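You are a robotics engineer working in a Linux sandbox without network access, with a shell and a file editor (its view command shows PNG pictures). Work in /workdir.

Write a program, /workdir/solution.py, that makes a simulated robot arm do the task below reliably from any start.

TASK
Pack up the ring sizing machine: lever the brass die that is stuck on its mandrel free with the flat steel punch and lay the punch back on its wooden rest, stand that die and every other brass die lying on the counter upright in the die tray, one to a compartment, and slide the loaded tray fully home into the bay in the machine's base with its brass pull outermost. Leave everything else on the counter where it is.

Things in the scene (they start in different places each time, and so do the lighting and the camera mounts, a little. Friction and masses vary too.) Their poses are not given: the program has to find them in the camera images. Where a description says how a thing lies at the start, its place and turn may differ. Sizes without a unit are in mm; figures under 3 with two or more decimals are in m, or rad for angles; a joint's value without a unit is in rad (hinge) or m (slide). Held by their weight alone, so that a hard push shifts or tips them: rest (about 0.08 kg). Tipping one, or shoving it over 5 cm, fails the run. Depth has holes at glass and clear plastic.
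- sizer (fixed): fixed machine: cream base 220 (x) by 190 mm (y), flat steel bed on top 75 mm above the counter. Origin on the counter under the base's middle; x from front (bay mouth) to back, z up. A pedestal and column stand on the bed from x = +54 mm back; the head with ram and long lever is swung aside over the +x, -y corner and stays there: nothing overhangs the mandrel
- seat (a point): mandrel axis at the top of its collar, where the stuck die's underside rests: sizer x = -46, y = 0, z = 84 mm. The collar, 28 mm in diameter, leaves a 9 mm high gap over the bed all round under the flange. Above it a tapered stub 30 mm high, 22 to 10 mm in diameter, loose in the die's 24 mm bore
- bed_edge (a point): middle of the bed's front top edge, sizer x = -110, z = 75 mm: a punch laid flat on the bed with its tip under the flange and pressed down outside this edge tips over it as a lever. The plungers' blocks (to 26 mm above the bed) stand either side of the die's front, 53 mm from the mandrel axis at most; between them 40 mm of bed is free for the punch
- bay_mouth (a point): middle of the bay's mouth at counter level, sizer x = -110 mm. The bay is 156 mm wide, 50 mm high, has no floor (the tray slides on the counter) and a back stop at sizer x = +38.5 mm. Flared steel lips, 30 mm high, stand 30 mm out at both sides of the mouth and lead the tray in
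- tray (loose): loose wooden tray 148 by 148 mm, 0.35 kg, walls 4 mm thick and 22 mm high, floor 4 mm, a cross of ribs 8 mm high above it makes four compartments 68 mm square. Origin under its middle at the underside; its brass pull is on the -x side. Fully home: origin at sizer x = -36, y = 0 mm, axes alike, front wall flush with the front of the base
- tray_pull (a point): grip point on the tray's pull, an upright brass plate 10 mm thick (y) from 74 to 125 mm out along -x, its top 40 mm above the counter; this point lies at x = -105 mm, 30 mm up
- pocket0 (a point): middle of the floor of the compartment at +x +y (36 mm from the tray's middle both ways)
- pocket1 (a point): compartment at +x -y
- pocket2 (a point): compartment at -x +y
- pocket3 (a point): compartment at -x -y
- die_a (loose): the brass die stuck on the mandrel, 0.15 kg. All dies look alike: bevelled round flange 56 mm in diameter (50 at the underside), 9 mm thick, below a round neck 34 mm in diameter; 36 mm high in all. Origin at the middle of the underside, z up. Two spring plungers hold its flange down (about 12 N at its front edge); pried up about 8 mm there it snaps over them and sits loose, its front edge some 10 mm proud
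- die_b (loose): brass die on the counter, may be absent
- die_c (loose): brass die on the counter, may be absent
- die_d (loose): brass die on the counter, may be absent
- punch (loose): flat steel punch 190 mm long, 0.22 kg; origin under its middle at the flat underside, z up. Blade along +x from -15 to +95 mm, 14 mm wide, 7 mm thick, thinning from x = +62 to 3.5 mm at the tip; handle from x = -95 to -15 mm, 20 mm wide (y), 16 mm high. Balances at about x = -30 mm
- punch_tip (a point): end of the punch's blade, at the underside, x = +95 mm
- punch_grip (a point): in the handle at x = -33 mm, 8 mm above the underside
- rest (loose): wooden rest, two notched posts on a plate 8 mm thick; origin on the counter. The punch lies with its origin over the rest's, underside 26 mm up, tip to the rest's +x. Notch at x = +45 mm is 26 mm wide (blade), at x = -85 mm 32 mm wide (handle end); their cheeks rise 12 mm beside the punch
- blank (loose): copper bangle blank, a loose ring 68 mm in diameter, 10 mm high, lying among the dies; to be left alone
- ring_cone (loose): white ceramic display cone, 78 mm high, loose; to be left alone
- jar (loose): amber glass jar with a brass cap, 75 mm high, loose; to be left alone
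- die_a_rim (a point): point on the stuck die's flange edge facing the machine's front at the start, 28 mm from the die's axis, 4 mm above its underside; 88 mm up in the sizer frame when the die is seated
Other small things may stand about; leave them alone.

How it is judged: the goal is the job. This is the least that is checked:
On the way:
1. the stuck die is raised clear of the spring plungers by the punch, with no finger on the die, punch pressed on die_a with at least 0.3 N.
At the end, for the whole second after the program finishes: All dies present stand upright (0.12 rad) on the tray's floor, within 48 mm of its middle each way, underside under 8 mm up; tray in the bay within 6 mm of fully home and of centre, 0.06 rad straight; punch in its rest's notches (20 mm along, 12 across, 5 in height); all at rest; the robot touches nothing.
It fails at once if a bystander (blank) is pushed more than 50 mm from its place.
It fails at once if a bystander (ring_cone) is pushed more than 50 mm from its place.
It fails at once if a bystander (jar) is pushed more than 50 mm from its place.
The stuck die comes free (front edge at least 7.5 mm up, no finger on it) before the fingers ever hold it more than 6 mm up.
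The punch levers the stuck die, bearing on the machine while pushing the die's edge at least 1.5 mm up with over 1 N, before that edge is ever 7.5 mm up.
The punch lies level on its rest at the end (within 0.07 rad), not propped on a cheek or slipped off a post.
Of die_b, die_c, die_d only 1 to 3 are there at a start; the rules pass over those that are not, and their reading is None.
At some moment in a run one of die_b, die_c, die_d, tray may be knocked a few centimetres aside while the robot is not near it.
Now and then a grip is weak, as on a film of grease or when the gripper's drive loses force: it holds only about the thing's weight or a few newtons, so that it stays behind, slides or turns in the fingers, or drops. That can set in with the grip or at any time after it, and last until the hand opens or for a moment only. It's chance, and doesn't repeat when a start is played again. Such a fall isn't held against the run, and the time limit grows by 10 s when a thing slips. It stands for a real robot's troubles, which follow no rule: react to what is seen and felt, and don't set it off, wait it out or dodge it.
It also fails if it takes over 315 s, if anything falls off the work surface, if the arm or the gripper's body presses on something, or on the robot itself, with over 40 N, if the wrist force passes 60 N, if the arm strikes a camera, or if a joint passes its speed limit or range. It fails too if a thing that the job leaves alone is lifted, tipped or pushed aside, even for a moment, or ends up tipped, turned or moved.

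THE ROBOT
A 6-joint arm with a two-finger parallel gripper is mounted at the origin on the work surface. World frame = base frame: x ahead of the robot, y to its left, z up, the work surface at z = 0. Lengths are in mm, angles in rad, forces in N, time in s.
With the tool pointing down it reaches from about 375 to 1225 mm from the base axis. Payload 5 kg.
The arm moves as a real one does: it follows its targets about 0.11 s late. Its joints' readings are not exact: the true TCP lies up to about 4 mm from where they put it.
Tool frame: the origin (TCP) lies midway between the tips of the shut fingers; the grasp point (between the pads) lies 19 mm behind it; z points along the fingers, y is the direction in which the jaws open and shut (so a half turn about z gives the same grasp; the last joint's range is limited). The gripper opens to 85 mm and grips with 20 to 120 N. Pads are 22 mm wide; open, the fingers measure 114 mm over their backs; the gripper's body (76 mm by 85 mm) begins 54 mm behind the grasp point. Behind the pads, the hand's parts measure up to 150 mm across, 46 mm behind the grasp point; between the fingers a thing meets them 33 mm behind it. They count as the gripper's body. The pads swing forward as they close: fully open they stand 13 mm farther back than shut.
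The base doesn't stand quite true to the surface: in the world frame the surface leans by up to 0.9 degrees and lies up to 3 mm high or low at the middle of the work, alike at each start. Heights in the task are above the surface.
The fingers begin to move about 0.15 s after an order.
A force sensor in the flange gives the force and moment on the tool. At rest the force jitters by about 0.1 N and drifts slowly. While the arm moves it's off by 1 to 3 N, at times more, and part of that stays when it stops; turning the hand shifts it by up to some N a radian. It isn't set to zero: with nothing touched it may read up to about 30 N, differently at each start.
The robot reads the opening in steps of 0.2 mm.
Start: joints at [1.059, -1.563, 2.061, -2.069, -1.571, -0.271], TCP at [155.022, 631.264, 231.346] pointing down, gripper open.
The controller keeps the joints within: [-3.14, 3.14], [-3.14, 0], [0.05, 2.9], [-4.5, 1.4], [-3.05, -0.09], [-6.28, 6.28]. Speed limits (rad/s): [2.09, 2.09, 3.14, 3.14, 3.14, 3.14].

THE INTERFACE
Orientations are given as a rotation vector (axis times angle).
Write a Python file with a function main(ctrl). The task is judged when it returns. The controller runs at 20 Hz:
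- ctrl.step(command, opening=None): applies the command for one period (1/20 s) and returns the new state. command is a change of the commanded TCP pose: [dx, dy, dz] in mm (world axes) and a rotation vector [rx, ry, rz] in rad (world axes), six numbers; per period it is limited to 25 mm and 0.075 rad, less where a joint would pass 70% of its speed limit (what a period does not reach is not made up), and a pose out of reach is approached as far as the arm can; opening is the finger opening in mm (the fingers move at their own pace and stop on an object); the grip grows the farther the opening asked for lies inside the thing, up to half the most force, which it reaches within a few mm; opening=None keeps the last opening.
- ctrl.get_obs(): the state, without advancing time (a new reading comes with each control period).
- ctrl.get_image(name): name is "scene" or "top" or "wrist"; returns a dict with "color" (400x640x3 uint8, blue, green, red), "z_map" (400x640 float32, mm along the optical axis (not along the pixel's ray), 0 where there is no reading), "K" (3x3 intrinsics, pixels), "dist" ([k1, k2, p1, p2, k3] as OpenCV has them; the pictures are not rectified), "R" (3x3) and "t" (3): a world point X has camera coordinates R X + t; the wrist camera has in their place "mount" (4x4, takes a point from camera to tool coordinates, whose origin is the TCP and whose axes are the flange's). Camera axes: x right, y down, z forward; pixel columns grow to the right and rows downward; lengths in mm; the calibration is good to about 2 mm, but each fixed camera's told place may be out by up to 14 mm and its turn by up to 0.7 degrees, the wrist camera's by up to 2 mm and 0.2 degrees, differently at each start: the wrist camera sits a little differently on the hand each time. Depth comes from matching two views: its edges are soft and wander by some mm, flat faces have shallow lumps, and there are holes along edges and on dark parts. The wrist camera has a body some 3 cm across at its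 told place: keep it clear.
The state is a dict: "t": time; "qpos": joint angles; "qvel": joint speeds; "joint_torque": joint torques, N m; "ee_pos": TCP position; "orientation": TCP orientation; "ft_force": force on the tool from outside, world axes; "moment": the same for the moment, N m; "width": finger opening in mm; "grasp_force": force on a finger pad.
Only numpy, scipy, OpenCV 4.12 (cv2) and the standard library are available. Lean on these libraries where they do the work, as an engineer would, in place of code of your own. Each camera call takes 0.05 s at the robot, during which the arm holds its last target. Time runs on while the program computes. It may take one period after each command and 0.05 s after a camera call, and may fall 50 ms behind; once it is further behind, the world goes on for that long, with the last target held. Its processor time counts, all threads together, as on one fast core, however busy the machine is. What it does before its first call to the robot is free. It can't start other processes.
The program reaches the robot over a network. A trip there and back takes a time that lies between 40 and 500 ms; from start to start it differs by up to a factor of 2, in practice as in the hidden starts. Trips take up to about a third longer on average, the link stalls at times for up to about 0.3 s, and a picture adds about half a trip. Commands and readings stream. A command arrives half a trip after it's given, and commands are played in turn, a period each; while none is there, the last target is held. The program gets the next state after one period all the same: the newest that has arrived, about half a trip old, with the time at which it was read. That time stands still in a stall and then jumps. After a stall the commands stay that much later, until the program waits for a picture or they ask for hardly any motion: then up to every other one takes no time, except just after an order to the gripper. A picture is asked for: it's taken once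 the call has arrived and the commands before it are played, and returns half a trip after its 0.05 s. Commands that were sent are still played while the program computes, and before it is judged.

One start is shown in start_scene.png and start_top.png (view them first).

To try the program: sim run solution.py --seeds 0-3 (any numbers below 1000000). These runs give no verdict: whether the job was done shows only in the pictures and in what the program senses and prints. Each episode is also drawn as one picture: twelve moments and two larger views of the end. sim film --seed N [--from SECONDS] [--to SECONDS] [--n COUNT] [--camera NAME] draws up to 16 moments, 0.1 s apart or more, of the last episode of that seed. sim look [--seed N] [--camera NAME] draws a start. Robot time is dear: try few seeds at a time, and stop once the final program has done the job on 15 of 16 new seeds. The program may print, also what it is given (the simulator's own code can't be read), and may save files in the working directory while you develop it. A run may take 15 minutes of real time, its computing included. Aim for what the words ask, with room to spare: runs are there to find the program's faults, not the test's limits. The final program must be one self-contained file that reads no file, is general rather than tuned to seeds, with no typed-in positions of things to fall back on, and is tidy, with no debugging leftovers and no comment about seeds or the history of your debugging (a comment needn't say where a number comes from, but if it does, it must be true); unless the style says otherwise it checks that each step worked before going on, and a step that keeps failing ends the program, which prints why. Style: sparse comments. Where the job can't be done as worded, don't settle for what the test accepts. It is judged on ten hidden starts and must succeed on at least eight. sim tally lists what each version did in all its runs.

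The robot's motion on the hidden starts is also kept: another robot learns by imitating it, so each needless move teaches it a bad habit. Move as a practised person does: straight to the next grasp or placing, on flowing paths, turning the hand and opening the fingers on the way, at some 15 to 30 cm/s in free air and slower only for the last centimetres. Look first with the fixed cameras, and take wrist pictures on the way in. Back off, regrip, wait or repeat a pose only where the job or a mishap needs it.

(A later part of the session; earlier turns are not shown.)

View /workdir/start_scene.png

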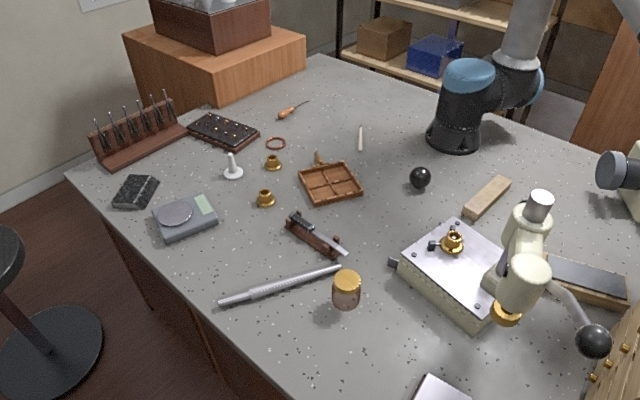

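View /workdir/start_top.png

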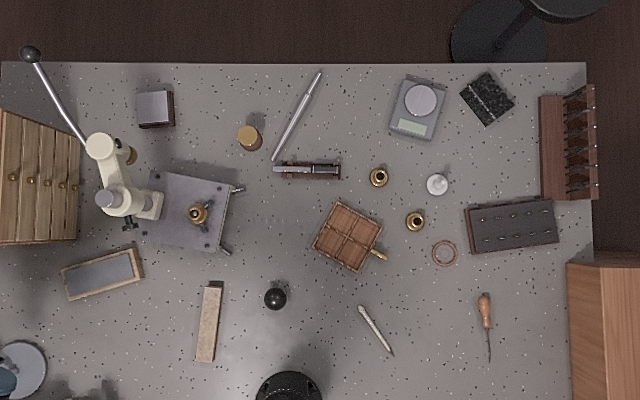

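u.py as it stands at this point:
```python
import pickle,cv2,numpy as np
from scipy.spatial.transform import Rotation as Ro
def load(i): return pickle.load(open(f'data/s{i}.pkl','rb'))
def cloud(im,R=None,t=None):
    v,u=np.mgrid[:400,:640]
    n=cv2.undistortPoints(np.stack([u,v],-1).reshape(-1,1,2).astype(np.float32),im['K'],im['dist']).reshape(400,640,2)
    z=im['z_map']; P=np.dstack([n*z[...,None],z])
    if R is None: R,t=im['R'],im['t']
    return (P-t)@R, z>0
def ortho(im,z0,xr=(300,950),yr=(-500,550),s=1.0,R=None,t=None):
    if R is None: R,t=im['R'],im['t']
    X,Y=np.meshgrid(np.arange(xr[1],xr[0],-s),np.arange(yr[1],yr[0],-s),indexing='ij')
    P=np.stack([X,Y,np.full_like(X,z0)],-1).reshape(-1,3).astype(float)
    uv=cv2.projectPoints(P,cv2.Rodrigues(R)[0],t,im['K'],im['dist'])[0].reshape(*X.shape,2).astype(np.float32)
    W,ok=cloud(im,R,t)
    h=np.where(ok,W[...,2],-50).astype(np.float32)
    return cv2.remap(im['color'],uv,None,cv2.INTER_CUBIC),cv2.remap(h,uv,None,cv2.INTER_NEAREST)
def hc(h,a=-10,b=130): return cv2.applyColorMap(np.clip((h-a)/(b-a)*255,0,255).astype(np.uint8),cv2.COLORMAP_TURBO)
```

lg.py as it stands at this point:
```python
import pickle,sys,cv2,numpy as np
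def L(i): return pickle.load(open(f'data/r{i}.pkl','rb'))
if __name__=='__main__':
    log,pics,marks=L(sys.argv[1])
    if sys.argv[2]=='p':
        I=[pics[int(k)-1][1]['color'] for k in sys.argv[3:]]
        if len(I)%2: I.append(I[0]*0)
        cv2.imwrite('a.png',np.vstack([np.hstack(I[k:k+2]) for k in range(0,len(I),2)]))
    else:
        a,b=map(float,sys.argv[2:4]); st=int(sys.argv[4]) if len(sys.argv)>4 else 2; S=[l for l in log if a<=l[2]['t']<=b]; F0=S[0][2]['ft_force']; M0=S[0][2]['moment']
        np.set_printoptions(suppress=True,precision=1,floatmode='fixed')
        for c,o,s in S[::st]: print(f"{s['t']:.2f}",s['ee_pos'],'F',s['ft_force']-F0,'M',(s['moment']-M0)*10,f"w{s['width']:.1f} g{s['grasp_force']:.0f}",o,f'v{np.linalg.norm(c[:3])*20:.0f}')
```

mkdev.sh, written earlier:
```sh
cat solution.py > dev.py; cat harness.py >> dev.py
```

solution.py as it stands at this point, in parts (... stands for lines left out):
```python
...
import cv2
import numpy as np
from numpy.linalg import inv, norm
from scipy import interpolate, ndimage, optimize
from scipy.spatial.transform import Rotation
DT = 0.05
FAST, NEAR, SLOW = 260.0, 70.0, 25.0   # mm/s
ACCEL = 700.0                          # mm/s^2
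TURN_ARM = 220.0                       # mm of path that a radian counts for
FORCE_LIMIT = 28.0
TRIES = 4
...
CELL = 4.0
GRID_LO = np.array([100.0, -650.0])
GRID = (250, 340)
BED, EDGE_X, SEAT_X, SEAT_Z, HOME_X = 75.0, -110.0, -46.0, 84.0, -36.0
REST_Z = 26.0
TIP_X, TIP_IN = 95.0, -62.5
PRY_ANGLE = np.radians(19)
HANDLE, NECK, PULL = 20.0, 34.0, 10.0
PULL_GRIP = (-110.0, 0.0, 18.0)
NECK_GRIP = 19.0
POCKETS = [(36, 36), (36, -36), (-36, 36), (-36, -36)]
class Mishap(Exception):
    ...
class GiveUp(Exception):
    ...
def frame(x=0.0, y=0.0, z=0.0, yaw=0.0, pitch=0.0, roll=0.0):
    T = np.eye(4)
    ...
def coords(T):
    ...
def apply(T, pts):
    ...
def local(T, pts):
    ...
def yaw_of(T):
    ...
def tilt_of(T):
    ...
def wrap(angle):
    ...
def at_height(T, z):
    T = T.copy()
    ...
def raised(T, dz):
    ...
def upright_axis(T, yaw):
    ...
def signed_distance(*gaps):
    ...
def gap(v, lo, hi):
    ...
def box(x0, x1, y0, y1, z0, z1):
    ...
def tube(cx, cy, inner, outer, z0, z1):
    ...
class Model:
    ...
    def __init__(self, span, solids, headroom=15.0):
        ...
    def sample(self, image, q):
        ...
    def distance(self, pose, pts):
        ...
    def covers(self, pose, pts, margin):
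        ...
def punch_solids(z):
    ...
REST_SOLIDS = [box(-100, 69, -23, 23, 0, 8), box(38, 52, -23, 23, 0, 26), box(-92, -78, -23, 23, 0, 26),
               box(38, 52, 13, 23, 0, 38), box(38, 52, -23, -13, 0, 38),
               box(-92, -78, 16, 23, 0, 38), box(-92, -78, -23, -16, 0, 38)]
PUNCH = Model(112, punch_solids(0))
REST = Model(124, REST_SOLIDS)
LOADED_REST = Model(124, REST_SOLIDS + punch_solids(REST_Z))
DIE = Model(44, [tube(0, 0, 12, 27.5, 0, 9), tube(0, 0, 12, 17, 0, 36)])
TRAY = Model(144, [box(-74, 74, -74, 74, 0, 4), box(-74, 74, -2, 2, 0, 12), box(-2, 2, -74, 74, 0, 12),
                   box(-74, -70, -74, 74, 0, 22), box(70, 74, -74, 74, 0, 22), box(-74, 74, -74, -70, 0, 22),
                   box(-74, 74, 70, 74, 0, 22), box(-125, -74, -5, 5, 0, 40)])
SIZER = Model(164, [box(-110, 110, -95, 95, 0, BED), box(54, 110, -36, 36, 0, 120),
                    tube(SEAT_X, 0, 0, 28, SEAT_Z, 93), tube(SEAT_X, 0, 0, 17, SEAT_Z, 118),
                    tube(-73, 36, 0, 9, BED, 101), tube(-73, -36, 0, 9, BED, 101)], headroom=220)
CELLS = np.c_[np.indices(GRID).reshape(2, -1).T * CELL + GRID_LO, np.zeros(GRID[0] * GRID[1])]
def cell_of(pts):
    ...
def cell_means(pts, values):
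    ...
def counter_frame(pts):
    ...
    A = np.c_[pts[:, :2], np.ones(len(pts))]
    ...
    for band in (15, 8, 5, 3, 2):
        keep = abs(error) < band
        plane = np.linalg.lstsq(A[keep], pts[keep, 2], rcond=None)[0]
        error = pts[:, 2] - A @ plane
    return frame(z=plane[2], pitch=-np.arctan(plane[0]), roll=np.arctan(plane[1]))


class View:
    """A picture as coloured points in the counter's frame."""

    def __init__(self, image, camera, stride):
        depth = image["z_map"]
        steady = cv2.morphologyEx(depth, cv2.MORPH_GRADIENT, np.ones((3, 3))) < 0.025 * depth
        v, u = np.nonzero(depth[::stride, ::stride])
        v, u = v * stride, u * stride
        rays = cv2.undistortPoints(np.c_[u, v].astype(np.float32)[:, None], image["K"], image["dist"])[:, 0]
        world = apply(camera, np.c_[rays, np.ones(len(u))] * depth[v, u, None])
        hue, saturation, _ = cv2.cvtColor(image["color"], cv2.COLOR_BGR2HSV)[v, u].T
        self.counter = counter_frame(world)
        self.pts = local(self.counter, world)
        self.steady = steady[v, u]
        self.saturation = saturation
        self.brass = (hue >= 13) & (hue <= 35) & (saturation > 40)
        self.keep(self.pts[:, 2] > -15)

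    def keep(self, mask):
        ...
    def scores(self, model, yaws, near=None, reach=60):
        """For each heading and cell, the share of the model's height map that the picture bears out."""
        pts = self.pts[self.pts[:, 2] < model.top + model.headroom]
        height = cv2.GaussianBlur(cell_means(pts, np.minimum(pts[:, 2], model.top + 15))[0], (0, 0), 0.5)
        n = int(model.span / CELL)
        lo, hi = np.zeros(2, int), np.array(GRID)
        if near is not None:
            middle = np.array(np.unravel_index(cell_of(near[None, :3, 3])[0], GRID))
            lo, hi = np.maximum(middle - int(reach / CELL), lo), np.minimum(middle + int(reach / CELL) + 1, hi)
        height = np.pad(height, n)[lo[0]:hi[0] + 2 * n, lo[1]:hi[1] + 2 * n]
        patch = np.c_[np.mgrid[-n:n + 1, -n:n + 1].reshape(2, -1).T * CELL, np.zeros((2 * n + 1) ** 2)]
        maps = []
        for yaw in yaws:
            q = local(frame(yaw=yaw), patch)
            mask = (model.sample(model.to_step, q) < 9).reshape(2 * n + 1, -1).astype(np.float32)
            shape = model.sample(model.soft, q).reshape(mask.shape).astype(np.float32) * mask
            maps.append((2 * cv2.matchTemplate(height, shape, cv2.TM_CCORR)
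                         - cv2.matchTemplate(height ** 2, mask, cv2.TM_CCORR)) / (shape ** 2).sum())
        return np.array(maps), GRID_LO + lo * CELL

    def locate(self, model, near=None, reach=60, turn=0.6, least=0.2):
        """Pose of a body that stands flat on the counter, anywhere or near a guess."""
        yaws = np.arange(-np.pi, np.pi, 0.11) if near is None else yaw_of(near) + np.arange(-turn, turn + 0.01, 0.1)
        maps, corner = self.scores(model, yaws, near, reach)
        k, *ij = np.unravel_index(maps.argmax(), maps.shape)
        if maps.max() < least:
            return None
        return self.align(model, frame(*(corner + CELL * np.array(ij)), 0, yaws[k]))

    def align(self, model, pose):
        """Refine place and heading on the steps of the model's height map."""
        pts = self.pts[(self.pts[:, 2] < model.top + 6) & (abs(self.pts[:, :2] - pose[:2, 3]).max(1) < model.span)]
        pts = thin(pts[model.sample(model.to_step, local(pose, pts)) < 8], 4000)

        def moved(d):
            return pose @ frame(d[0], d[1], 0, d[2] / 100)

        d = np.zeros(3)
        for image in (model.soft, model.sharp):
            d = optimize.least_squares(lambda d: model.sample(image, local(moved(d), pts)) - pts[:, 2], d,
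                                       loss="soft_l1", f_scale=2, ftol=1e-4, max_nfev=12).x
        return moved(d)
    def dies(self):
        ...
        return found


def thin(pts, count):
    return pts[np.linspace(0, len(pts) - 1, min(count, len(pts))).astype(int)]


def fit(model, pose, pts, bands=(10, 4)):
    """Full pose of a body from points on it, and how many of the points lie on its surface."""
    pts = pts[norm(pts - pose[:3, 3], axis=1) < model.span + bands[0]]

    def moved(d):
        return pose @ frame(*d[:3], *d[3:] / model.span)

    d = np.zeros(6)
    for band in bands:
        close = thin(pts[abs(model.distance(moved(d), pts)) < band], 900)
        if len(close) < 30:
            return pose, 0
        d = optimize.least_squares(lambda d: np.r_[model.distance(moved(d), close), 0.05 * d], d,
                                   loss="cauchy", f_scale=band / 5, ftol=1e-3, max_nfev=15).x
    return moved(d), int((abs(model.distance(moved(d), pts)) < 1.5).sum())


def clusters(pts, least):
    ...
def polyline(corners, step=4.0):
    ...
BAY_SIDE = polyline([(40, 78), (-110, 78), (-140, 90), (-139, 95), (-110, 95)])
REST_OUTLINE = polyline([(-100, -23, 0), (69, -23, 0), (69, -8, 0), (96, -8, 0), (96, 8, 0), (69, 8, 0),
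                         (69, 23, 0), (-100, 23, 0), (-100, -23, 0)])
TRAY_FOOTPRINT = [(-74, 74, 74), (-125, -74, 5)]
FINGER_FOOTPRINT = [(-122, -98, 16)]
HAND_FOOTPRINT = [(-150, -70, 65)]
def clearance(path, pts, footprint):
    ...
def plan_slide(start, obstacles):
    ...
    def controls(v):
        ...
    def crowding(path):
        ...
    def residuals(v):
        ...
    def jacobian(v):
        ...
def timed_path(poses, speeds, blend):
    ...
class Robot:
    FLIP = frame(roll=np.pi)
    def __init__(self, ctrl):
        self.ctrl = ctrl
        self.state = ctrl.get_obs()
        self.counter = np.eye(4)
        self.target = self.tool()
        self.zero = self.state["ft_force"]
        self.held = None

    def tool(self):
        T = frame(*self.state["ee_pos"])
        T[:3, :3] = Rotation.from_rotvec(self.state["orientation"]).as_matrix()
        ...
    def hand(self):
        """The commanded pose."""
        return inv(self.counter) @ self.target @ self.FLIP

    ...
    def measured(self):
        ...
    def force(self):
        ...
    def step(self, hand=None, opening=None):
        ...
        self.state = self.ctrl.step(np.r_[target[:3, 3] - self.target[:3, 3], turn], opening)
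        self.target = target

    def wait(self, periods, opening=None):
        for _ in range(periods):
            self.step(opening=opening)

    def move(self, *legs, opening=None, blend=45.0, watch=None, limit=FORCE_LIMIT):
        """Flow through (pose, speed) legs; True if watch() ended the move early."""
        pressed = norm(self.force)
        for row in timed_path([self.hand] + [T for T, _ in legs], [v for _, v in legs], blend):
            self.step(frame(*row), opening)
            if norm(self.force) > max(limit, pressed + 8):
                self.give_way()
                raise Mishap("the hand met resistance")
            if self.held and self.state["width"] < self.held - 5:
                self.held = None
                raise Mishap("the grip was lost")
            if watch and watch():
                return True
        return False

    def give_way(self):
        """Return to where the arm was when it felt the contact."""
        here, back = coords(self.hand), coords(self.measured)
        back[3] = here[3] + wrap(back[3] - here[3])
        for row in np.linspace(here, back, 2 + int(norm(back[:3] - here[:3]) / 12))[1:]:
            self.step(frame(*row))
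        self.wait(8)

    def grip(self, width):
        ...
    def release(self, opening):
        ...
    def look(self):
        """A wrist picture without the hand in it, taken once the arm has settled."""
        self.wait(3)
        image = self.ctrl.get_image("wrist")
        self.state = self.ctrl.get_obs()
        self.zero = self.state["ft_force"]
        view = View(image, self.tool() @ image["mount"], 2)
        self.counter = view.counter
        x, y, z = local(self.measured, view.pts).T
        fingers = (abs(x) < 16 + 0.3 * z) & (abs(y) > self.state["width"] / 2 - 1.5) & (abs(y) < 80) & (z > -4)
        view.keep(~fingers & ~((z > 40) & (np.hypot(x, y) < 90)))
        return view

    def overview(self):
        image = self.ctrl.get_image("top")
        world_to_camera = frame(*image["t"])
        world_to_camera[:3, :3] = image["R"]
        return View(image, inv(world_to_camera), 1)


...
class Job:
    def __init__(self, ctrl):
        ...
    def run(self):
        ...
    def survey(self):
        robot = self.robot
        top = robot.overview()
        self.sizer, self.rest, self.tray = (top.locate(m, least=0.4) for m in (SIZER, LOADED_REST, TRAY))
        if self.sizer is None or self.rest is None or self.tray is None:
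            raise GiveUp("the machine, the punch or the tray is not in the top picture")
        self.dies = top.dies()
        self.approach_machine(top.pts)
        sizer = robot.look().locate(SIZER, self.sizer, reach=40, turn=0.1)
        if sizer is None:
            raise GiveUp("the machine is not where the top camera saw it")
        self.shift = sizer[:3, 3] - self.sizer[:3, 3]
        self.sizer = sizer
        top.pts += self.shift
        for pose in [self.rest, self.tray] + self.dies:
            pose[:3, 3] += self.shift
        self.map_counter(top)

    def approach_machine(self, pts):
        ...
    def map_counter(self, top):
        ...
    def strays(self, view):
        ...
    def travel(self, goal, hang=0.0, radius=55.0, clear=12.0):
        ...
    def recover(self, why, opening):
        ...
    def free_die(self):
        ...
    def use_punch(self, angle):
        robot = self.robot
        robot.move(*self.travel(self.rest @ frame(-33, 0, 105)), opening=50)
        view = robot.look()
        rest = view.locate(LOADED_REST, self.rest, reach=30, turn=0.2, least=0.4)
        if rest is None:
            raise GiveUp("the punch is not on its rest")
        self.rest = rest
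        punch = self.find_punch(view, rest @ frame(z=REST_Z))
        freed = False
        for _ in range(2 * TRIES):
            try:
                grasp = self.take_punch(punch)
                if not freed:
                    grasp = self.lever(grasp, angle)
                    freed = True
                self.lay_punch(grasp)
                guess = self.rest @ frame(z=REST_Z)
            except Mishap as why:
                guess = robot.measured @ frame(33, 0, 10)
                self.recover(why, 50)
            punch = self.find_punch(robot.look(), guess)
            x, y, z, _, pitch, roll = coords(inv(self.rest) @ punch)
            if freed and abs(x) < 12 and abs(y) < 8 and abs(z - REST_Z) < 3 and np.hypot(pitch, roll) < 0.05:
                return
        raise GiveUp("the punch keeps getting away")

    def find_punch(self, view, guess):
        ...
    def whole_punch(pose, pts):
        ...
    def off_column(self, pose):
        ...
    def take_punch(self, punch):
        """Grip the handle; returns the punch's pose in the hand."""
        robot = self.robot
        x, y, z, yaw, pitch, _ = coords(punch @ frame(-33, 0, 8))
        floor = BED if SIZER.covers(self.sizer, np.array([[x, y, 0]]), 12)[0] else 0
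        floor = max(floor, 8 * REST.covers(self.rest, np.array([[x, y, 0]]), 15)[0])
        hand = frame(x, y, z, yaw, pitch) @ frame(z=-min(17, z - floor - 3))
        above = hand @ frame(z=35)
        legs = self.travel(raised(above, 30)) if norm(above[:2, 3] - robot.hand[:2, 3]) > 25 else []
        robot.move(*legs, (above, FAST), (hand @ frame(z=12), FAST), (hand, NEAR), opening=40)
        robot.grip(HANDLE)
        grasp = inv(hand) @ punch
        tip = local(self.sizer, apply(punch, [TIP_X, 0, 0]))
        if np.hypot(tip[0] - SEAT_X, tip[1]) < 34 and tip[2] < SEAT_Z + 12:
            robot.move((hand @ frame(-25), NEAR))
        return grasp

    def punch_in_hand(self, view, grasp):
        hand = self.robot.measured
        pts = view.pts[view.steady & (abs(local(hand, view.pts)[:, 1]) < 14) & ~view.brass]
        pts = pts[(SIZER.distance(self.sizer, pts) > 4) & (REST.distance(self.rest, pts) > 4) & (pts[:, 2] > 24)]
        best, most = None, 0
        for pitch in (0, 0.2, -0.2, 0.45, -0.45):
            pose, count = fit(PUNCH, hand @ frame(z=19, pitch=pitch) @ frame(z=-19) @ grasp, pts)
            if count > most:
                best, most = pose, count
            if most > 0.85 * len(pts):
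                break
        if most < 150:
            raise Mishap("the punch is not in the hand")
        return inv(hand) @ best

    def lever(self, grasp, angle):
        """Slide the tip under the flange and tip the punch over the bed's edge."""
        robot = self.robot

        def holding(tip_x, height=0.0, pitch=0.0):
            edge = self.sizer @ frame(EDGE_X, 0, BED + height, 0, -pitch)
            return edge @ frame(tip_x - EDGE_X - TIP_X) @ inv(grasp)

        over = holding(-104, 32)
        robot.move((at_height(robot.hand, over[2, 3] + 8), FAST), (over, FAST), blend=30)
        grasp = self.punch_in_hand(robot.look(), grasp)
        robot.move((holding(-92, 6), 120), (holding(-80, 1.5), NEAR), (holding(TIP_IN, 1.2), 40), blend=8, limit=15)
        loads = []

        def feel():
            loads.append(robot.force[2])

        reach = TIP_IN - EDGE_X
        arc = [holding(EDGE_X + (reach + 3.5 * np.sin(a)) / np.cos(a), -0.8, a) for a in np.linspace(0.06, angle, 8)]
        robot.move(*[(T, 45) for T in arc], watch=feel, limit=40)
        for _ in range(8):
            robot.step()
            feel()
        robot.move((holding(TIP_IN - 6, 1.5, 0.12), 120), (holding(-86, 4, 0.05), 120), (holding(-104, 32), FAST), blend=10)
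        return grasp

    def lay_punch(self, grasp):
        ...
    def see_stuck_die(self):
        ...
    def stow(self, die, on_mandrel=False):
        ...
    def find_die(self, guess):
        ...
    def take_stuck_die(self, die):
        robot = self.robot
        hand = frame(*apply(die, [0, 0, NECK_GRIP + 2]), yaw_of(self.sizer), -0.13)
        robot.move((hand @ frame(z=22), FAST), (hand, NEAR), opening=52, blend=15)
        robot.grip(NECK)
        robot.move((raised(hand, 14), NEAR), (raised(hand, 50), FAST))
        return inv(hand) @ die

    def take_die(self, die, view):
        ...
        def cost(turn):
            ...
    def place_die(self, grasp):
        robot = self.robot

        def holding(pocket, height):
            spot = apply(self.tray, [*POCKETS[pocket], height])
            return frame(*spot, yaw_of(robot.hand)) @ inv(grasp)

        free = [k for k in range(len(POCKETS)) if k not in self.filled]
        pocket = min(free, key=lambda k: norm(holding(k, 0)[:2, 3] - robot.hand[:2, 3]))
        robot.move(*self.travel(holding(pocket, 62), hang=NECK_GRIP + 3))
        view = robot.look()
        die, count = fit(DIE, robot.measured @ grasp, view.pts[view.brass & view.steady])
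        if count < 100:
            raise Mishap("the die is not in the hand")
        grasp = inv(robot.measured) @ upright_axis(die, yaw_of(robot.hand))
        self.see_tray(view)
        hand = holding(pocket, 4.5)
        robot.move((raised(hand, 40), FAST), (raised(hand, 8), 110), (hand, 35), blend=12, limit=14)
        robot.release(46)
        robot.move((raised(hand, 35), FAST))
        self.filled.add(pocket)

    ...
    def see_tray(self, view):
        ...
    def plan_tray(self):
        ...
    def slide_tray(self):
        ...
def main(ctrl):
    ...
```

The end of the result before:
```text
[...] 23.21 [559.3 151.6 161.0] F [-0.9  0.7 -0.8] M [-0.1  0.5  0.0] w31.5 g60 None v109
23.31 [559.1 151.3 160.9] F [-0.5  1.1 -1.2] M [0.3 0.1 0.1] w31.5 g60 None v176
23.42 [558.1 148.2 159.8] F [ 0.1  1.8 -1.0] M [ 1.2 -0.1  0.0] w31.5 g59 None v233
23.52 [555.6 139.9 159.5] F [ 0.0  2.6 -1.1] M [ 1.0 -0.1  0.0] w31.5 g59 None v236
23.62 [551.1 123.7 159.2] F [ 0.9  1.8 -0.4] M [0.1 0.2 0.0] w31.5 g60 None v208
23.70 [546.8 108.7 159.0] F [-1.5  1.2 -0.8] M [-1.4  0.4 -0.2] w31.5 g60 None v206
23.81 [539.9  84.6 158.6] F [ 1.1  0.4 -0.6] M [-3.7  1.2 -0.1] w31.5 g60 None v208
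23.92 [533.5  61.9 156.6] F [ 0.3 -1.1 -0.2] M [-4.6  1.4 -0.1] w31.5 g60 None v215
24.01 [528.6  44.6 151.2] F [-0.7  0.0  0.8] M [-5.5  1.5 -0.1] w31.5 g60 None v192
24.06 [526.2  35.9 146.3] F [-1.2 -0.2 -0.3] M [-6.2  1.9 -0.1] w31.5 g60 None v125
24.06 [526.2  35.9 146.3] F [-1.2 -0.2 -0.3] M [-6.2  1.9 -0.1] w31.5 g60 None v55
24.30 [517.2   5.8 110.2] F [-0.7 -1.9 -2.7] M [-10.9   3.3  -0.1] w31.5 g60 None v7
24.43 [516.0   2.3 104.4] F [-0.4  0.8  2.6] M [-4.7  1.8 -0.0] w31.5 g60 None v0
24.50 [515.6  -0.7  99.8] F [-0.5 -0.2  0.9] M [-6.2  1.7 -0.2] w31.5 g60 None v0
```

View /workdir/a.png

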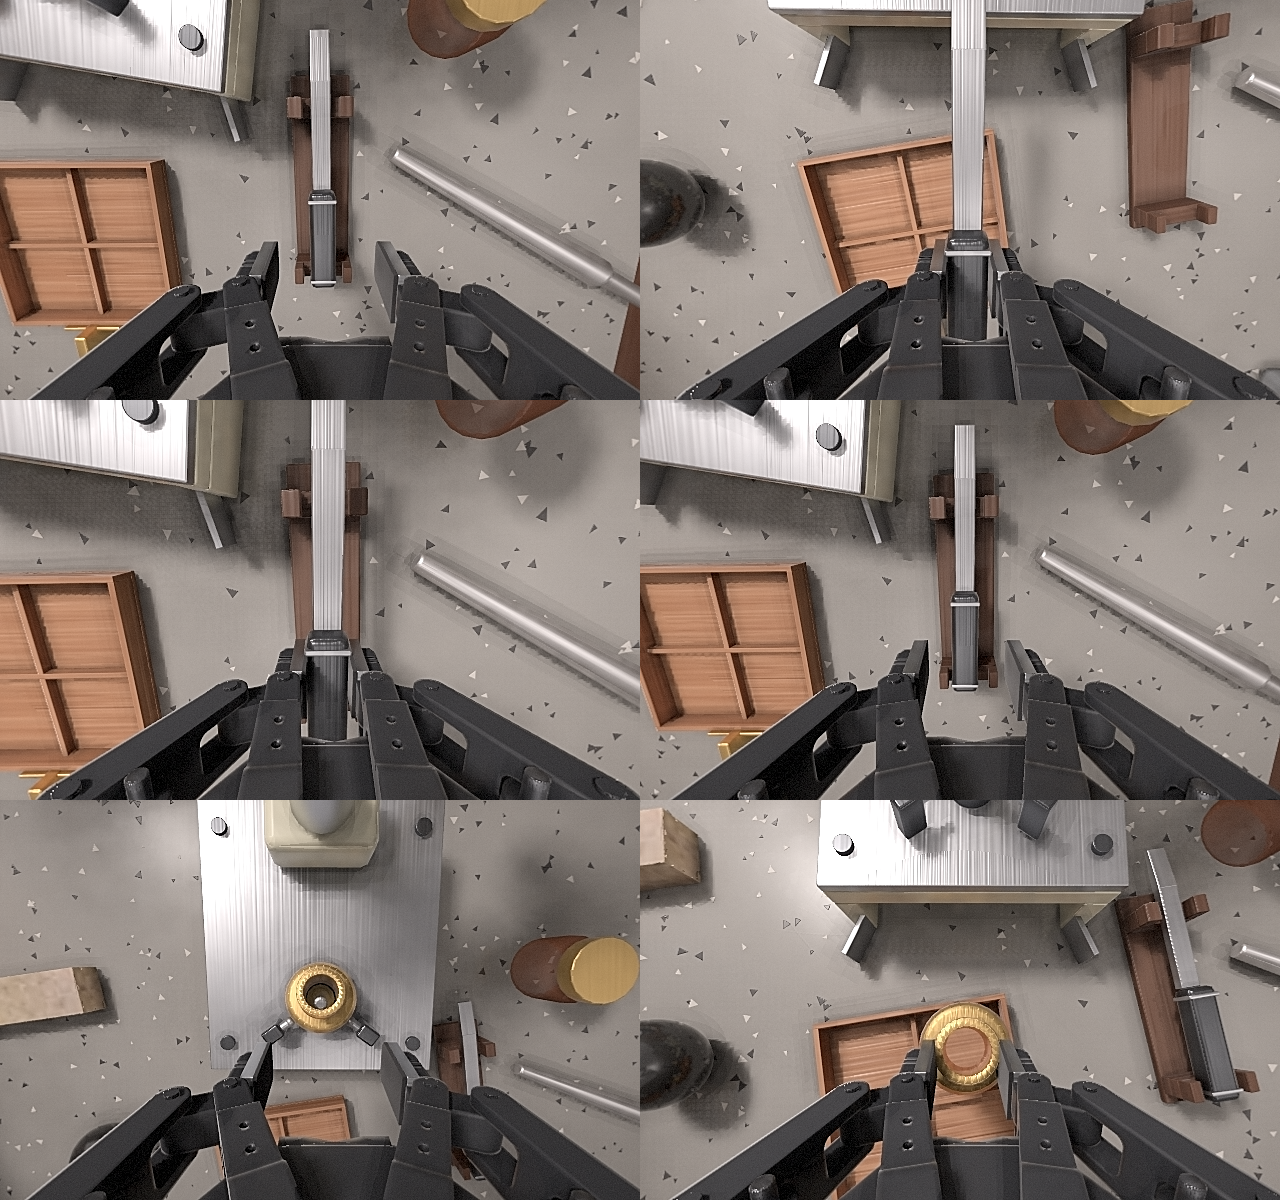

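```bash
cd /workdir; cat > t7.py <<'E'
from u import load,cloud,hc; import numpy as np, cv2
from lg import L
def f(im):
    M=im['mount']; W,ok=cloud(im,M[:3,:3].T,-M[:3,:3].T@M[:3,3]); P=W[ok]*[1,-1,-1]
    d=im['z_map']; st=(cv2.morphologyEx(d,cv2.MORPH_GRADIENT,np.ones((3,3)))<.025*d)[ok]
    P=P[st]; return P[(P[:,2]>0)&(P[:,2]<70)&(abs(P[:,0])<30)&(abs(P[:,1])<80)]
for i in range(14):
    P=f(load(i)['wrist']); out=[]
    for lo,hi in((20,30),(30,42),(20,45)):
        Q=P[(P[:,2]>lo)&(P[:,2]<hi)&(abs(P[:,1])<48)&(abs(P[:,1])>36)&(P[:,0]<6)]; l,r=Q[Q[:,1]>0],Q[Q[:,1]<0]
        out+= [(np.median(l[:,1])+np.median(r[:,1]))/2,np.median(l[:,1])-np.median(r[:,1])]
    Q=P[(P[:,2]>18)&(P[:,2]<40)]
    print(i,np.round(out,1),len(l),len(r),'x',np.percentile(Q[:,0],90).round(1),'z',np.percentile(P[:,2],.3).round(1))
P=f(load(0)['wrist']); I=np.zeros((900,1300,3),np.uint8)
for p in P: cv2.circle(I,(int(650+p[1]*8),int(580-p[2]*8)),1,hc(np.array([[p[0]]]),-15,30)[0,0].tolist(),-1)
for p in P[P[:,2]<42]: cv2.circle(I,(int(650+p[1]*8),int(760-p[0]*8)),1,(255,255,255),-1)
I[:,650]=128; I[580]=128; I[760]=128
cv2.imwrite('a.png',I)
E
python3 t7.py
```

View /workdir/a.png

```text
0 [-2.6 85.4 -2.8 85.5 -2.8 85.4] 67 219 x 11.3 z 21.5
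1 [-0.7 85.4 -0.8 85.5 -0.8 85.5] 78 212 x 11.5 z 20.9
2 [-2.4 85.3 -2.4 85.6 -2.4 85.5] 89 164 x 10.8 z 20.1
3 [-2.3 85.2 -2.3 85.3 -2.3 85.3] 82 196 x 12.4 z 20.8
4 [-2.2 85.6 -2.2 85.5 -2.2 85.5] 63 199 x 12.7 z 19.1
5 [-2.6 85.3 -2.6 85.3 -2.6 85.2] 31 168 x 13.8 z 19.9
6 [-2.8 85.3 -2.8 85.3 -2.8 85.3] 57 217 x 12.5 z 20.6
7 [-1.4 85.2 -1.5 85.4 -1.5 85.4] 72 132 x 12.4 z 21.8
8 [-1.4 85.3 -1.5 85.3 -1.4 85.3] 79 192 x 11.9 z 19.8
9 [-2.8 85.5 -2.9 85.5 -2.9 85.5] 66 214 x 12.2 z 20.7
10 [-0.9 85.4 -1.  85.5 -0.9 85.4] 52 155 x 11.2 z 20.2
11 [-2.7 85.3 -2.6 85.5 -2.7 85.4] 25 192 x 10.8 z 20.2
12 [-2.1 85.4 -2.  85.4 -2.  85.4] 76 143 x 12.9 z 21.1
13 [-2.9 85.7 -3.  85.5 -3.  85.6] 56 184 x 12.1 z 21.1
```

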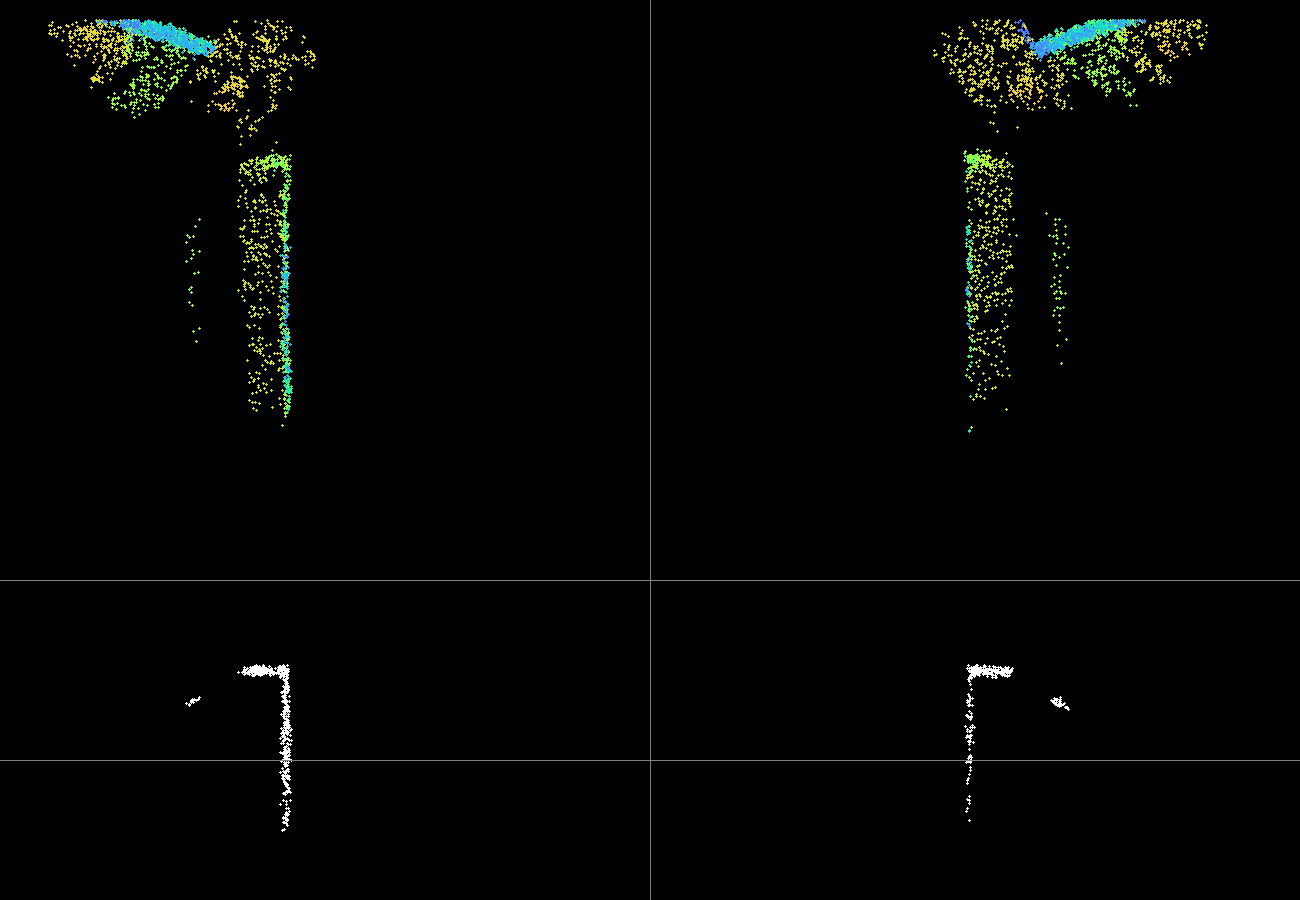

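```bash
cd /workdir; python3 - <<'E'
s=open('solution.py').read()
def rep(a,b,n=1):
    global s
    assert s.count(a)>=1,a
    s=s.replace(a,b)
rep('''        height = cv2.GaussianBlur(cell_means(pts, np.minimum(pts[:, 2], model.top + 15))[0], (0, 0), 0.5)
''','''        height, seen = cell_means(pts, np.minimum(pts[:, 2], model.top + 15))
        layers = np.array([cv2.GaussianBlur(a, (0, 0), 0.5) for a in (height, seen.astype(np.float32))])
''')
rep("height = np.pad(height, n)[lo[0]:hi[0] + 2 * n, lo[1]:hi[1] + 2 * n]","height, seen = np.pad(layers, [(0, 0), (n, n), (n, n)])[:, lo[0]:hi[0] + 2 * n, lo[1]:hi[1] + 2 * n]")
rep('''            maps.append((2 * cv2.matchTemplate(height, shape, cv2.TM_CCORR)
                         - cv2.matchTemplate(height ** 2, mask, cv2.TM_CCORR)) / (shape ** 2).sum())
''','''            match = 2 * cv2.matchTemplate(height, shape, cv2.TM_CCORR)
            match -= cv2.matchTemplate(height ** 2, mask, cv2.TM_CCORR)
            total = (shape ** 2).sum()
            if near is not None:
                total = 0.1 * total + 0.9 * cv2.matchTemplate(seen, shape ** 2, cv2.TM_CCORR)
            maps.append(match / total)
''')
rep("turn=0.6, least=0.2)","turn=0.6, least=0.4)")
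rep("(top.locate(m, least=0.4) for","(top.locate(m) for")
rep("turn=0.2, least=0.4)","turn=0.2)")
rep("def fit(model, pose, pts, bands=(10, 4)):","def fit(model, pose, pts, free=(1, 1, 1, 1, 1, 1), bands=(10, 4)):")
rep('''    def moved(d):
        return pose @ frame(*d[:3], *d[3:] / model.span)
''','''    def moved(d):
        return pose @ frame(*(d * free / np.repeat([1, model.span], 3)))
''')
rep('''        self.held = None

    def tool''','''        self.held = None
        self.mount = None
        self.queued = []

    def tool''')
rep('''        """The commanded pose."""
        return inv''','''        """The pose that the next move starts from."""
        return self.queued[-1][0] if self.queued else self.commanded

    @property
    def commanded(self):
        return inv''')
rep('''    def move(self, *legs, opening''','''    def queue(self, *legs):
        """Legs that the next move begins with."""
        self.queued += legs

    def move(self, *legs, opening''')
rep('''        """Flow through (pose, speed) legs; True if watch() ended the move early."""
        pressed = norm(self.force)
        for row in timed_path([self.hand] + [T for T, _ in legs], [v for _, v in legs], blend):
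            self.step(frame(*row), opening)
''','''        """Flow through (pose, speed) legs, setting the opening once the fingers are clear of the start."""
        legs, self.queued = self.queued + list(legs), []
        start, pressed = self.commanded, norm(self.force)
        rows = timed_path([start] + [T for T, _ in legs], [v for _, v in legs], blend)
        for row in rows:
            self.step(frame(*row), opening if norm(row[:3] - start[:3, 3]) > 15 else None)
''')
rep('''            if watch and watch():
                return True
        return False
''','')
rep("blend=45.0, watch=None, limit","blend=45.0, limit")
rep("here, back = coords(self.hand)","here, back = coords(self.commanded)")
rep('''        view = View(image, self.tool() @ image["mount"], 2)
''','''        if self.mount is None:
            self.mount = self.true_mount(image)
        view = View(image, self.tool() @ self.mount, 2)
''')
rep('''    def overview(self):''','''    def true_mount(self, image):
        """The told camera mount, shifted so that the open pads are seen where they are."""
        x, y, z = apply(self.FLIP @ image["mount"], camera_points(image, 1)[0]).T
        pads = (gap(z, 22, 45) < 0) & (abs(x) < 17) & (gap(abs(y), 36, 53) < 0)
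        faces = [y[pads & (x < 6) & (side * y > 0)] for side in (1, -1)]
        if min(map(len, faces)) < 10:
            return image["mount"]
        middle = np.mean([np.median(face) for face in faces])
        front = np.median(x[pads & (x > 6) & (abs(y - middle) > 44.5)])
        return frame(11 - front, middle) @ image["mount"]

    def overview(self):''')
rep('''class View:''','''def camera_points(image, stride):
    """Points in the camera's frame, and their pixels."""
    depth = image["z_map"]
    v, u = (stride * k for k in np.nonzero(depth[::stride, ::stride]))
    rays = cv2.undistortPoints(np.c_[u, v].astype(np.float32)[:, None], image["K"], image["dist"])[:, 0]
    return np.c_[rays, np.ones(len(u))] * depth[v, u, None], (v, u)


class View:''')
rep('''        v, u = np.nonzero(depth[::stride, ::stride])
        v, u = v * stride, u * stride
        rays = cv2.undistortPoints(np.c_[u, v].astype(np.float32)[:, None], image["K"], image["dist"])[:, 0]
        world = apply(camera, np.c_[rays, np.ones(len(u))] * depth[v, u, None])
''','''        pts, pixels = camera_points(image, stride)
        world = apply(camera, pts)
''')
rep("HSV)[v, u].T","HSV)[pixels].T"); rep("steady[v, u]","steady[pixels]")
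rep('''        best, most = None, 0
        for pitch in''','''        x, _, z, _, pitch, _ = coords(grasp)
        grasp = frame(x, 0, z, 0, pitch)
        best, most = None, 0
        for pitch in''')
rep("frame(z=-19) @ grasp, pts)","frame(z=-19) @ grasp, pts,\n                              free=(1, 0, 1, 0, 1, 0))")
rep("robot.move((hand @ frame(-25), NEAR))","robot.queue((hand @ frame(-25), NEAR))")
rep('''        loads = []

        def feel():
            loads.append(robot.force[2])

''','')
rep('''        robot.move(*[(T, 45) for T in arc], watch=feel, limit=40)
        for _ in range(8):
            robot.step()
            feel()
        robot.move((holding(TIP_IN - 6, 1.5, 0.12), 120), (holding(-86, 4, 0.05), 120), (holding(-104, 32), FAST), blend=10)
''','''        robot.move(*[(T, 60) for T in arc], limit=40)
        robot.wait(2)
        robot.queue((holding(TIP_IN - 4, 0.5, 0.12), 140), (holding(-86, 3, 0.06), 140), (holding(-104, 30), FAST))
''')
rep("robot.move((raised(hand, 14), NEAR), (raised(hand, 50), FAST))","robot.queue((raised(hand, 14), NEAR), (raised(hand, 50), FAST))")
rep("robot.move((raised(hand, 35), FAST))","robot.queue((raised(hand, 35), FAST))")
rep("opening=52, blend=15","opening=48, blend=15")
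rep('''        pocket = min(free, key=lambda k: norm(holding(k, 0)[:2, 3] - robot.hand[:2, 3]))
        robot.move(*self.travel(holding(pocket, 62), hang=NECK_GRIP + 3))
''','''        pocket = min(free, key=lambda k: (POCKETS[k][0], norm(holding(k, 0)[:2, 3] - robot.hand[:2, 3])))
        over = frame(*(-15 * robot.hand[:3, 0])) @ holding(pocket, 62)
        robot.move(*self.travel(over, hang=NECK_GRIP + 3))
''')
open('solution.py','w').write(s)
E
sh mkdev.sh; time sim run dev.py --seeds 0-0
```

```text
seed 0: ran (25.27 s, 1.27 s of it while the program computed)
  peaks (forces smoothed over 0.04 s; joint_speed as a share of its limit): {'wrist_N': 20.8, 'joint_speed': 0.31}
  printed:
    0.0-4.7 survey [568.6 195.6 0.0 75.8 0.0 0.0] F3 dies 3 shift [-7.9 -3.2  0. ] p2
    6.6-6.6 find_punch [-1.2 1.0 25.9 -0.9 -0.1 -0.4]  p3
    6.6-8.1 take_punch [33.0 -0.1 9.0 0.0 -0.0 -0.4] F3 p3
    10.2-10.2 punch_in_hand [33.7 -0.0 8.5 -0.0 -0.0 0.0]  p4
    8.1-12.9 lever [33.7 -0.0 8.5 -0.0 -0.0 0.0] F7 p4
    15.7-15.7 punch_in_hand [33.7 0.0 8.4 0.0 -0.1 -0.0]  p5
    12.9-17.6 lay_punch [] F7 p5
    18.0-18.0 find_punch [-0.7 -0.5 25.8 0.7 -0.2 1.4]  p6
    18.0-19.8 see_stuck_die [-46.4 -1.9 87.6 0.1 14.2 0.6] F2 p7
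    stopped: the tray cannot be found
    log 1
seed 0 drawn, picture: /workdir/pics/film_44_0.png
1 run

real	0m34.062s
user	0m0.033s
sys	0m0.001s
```

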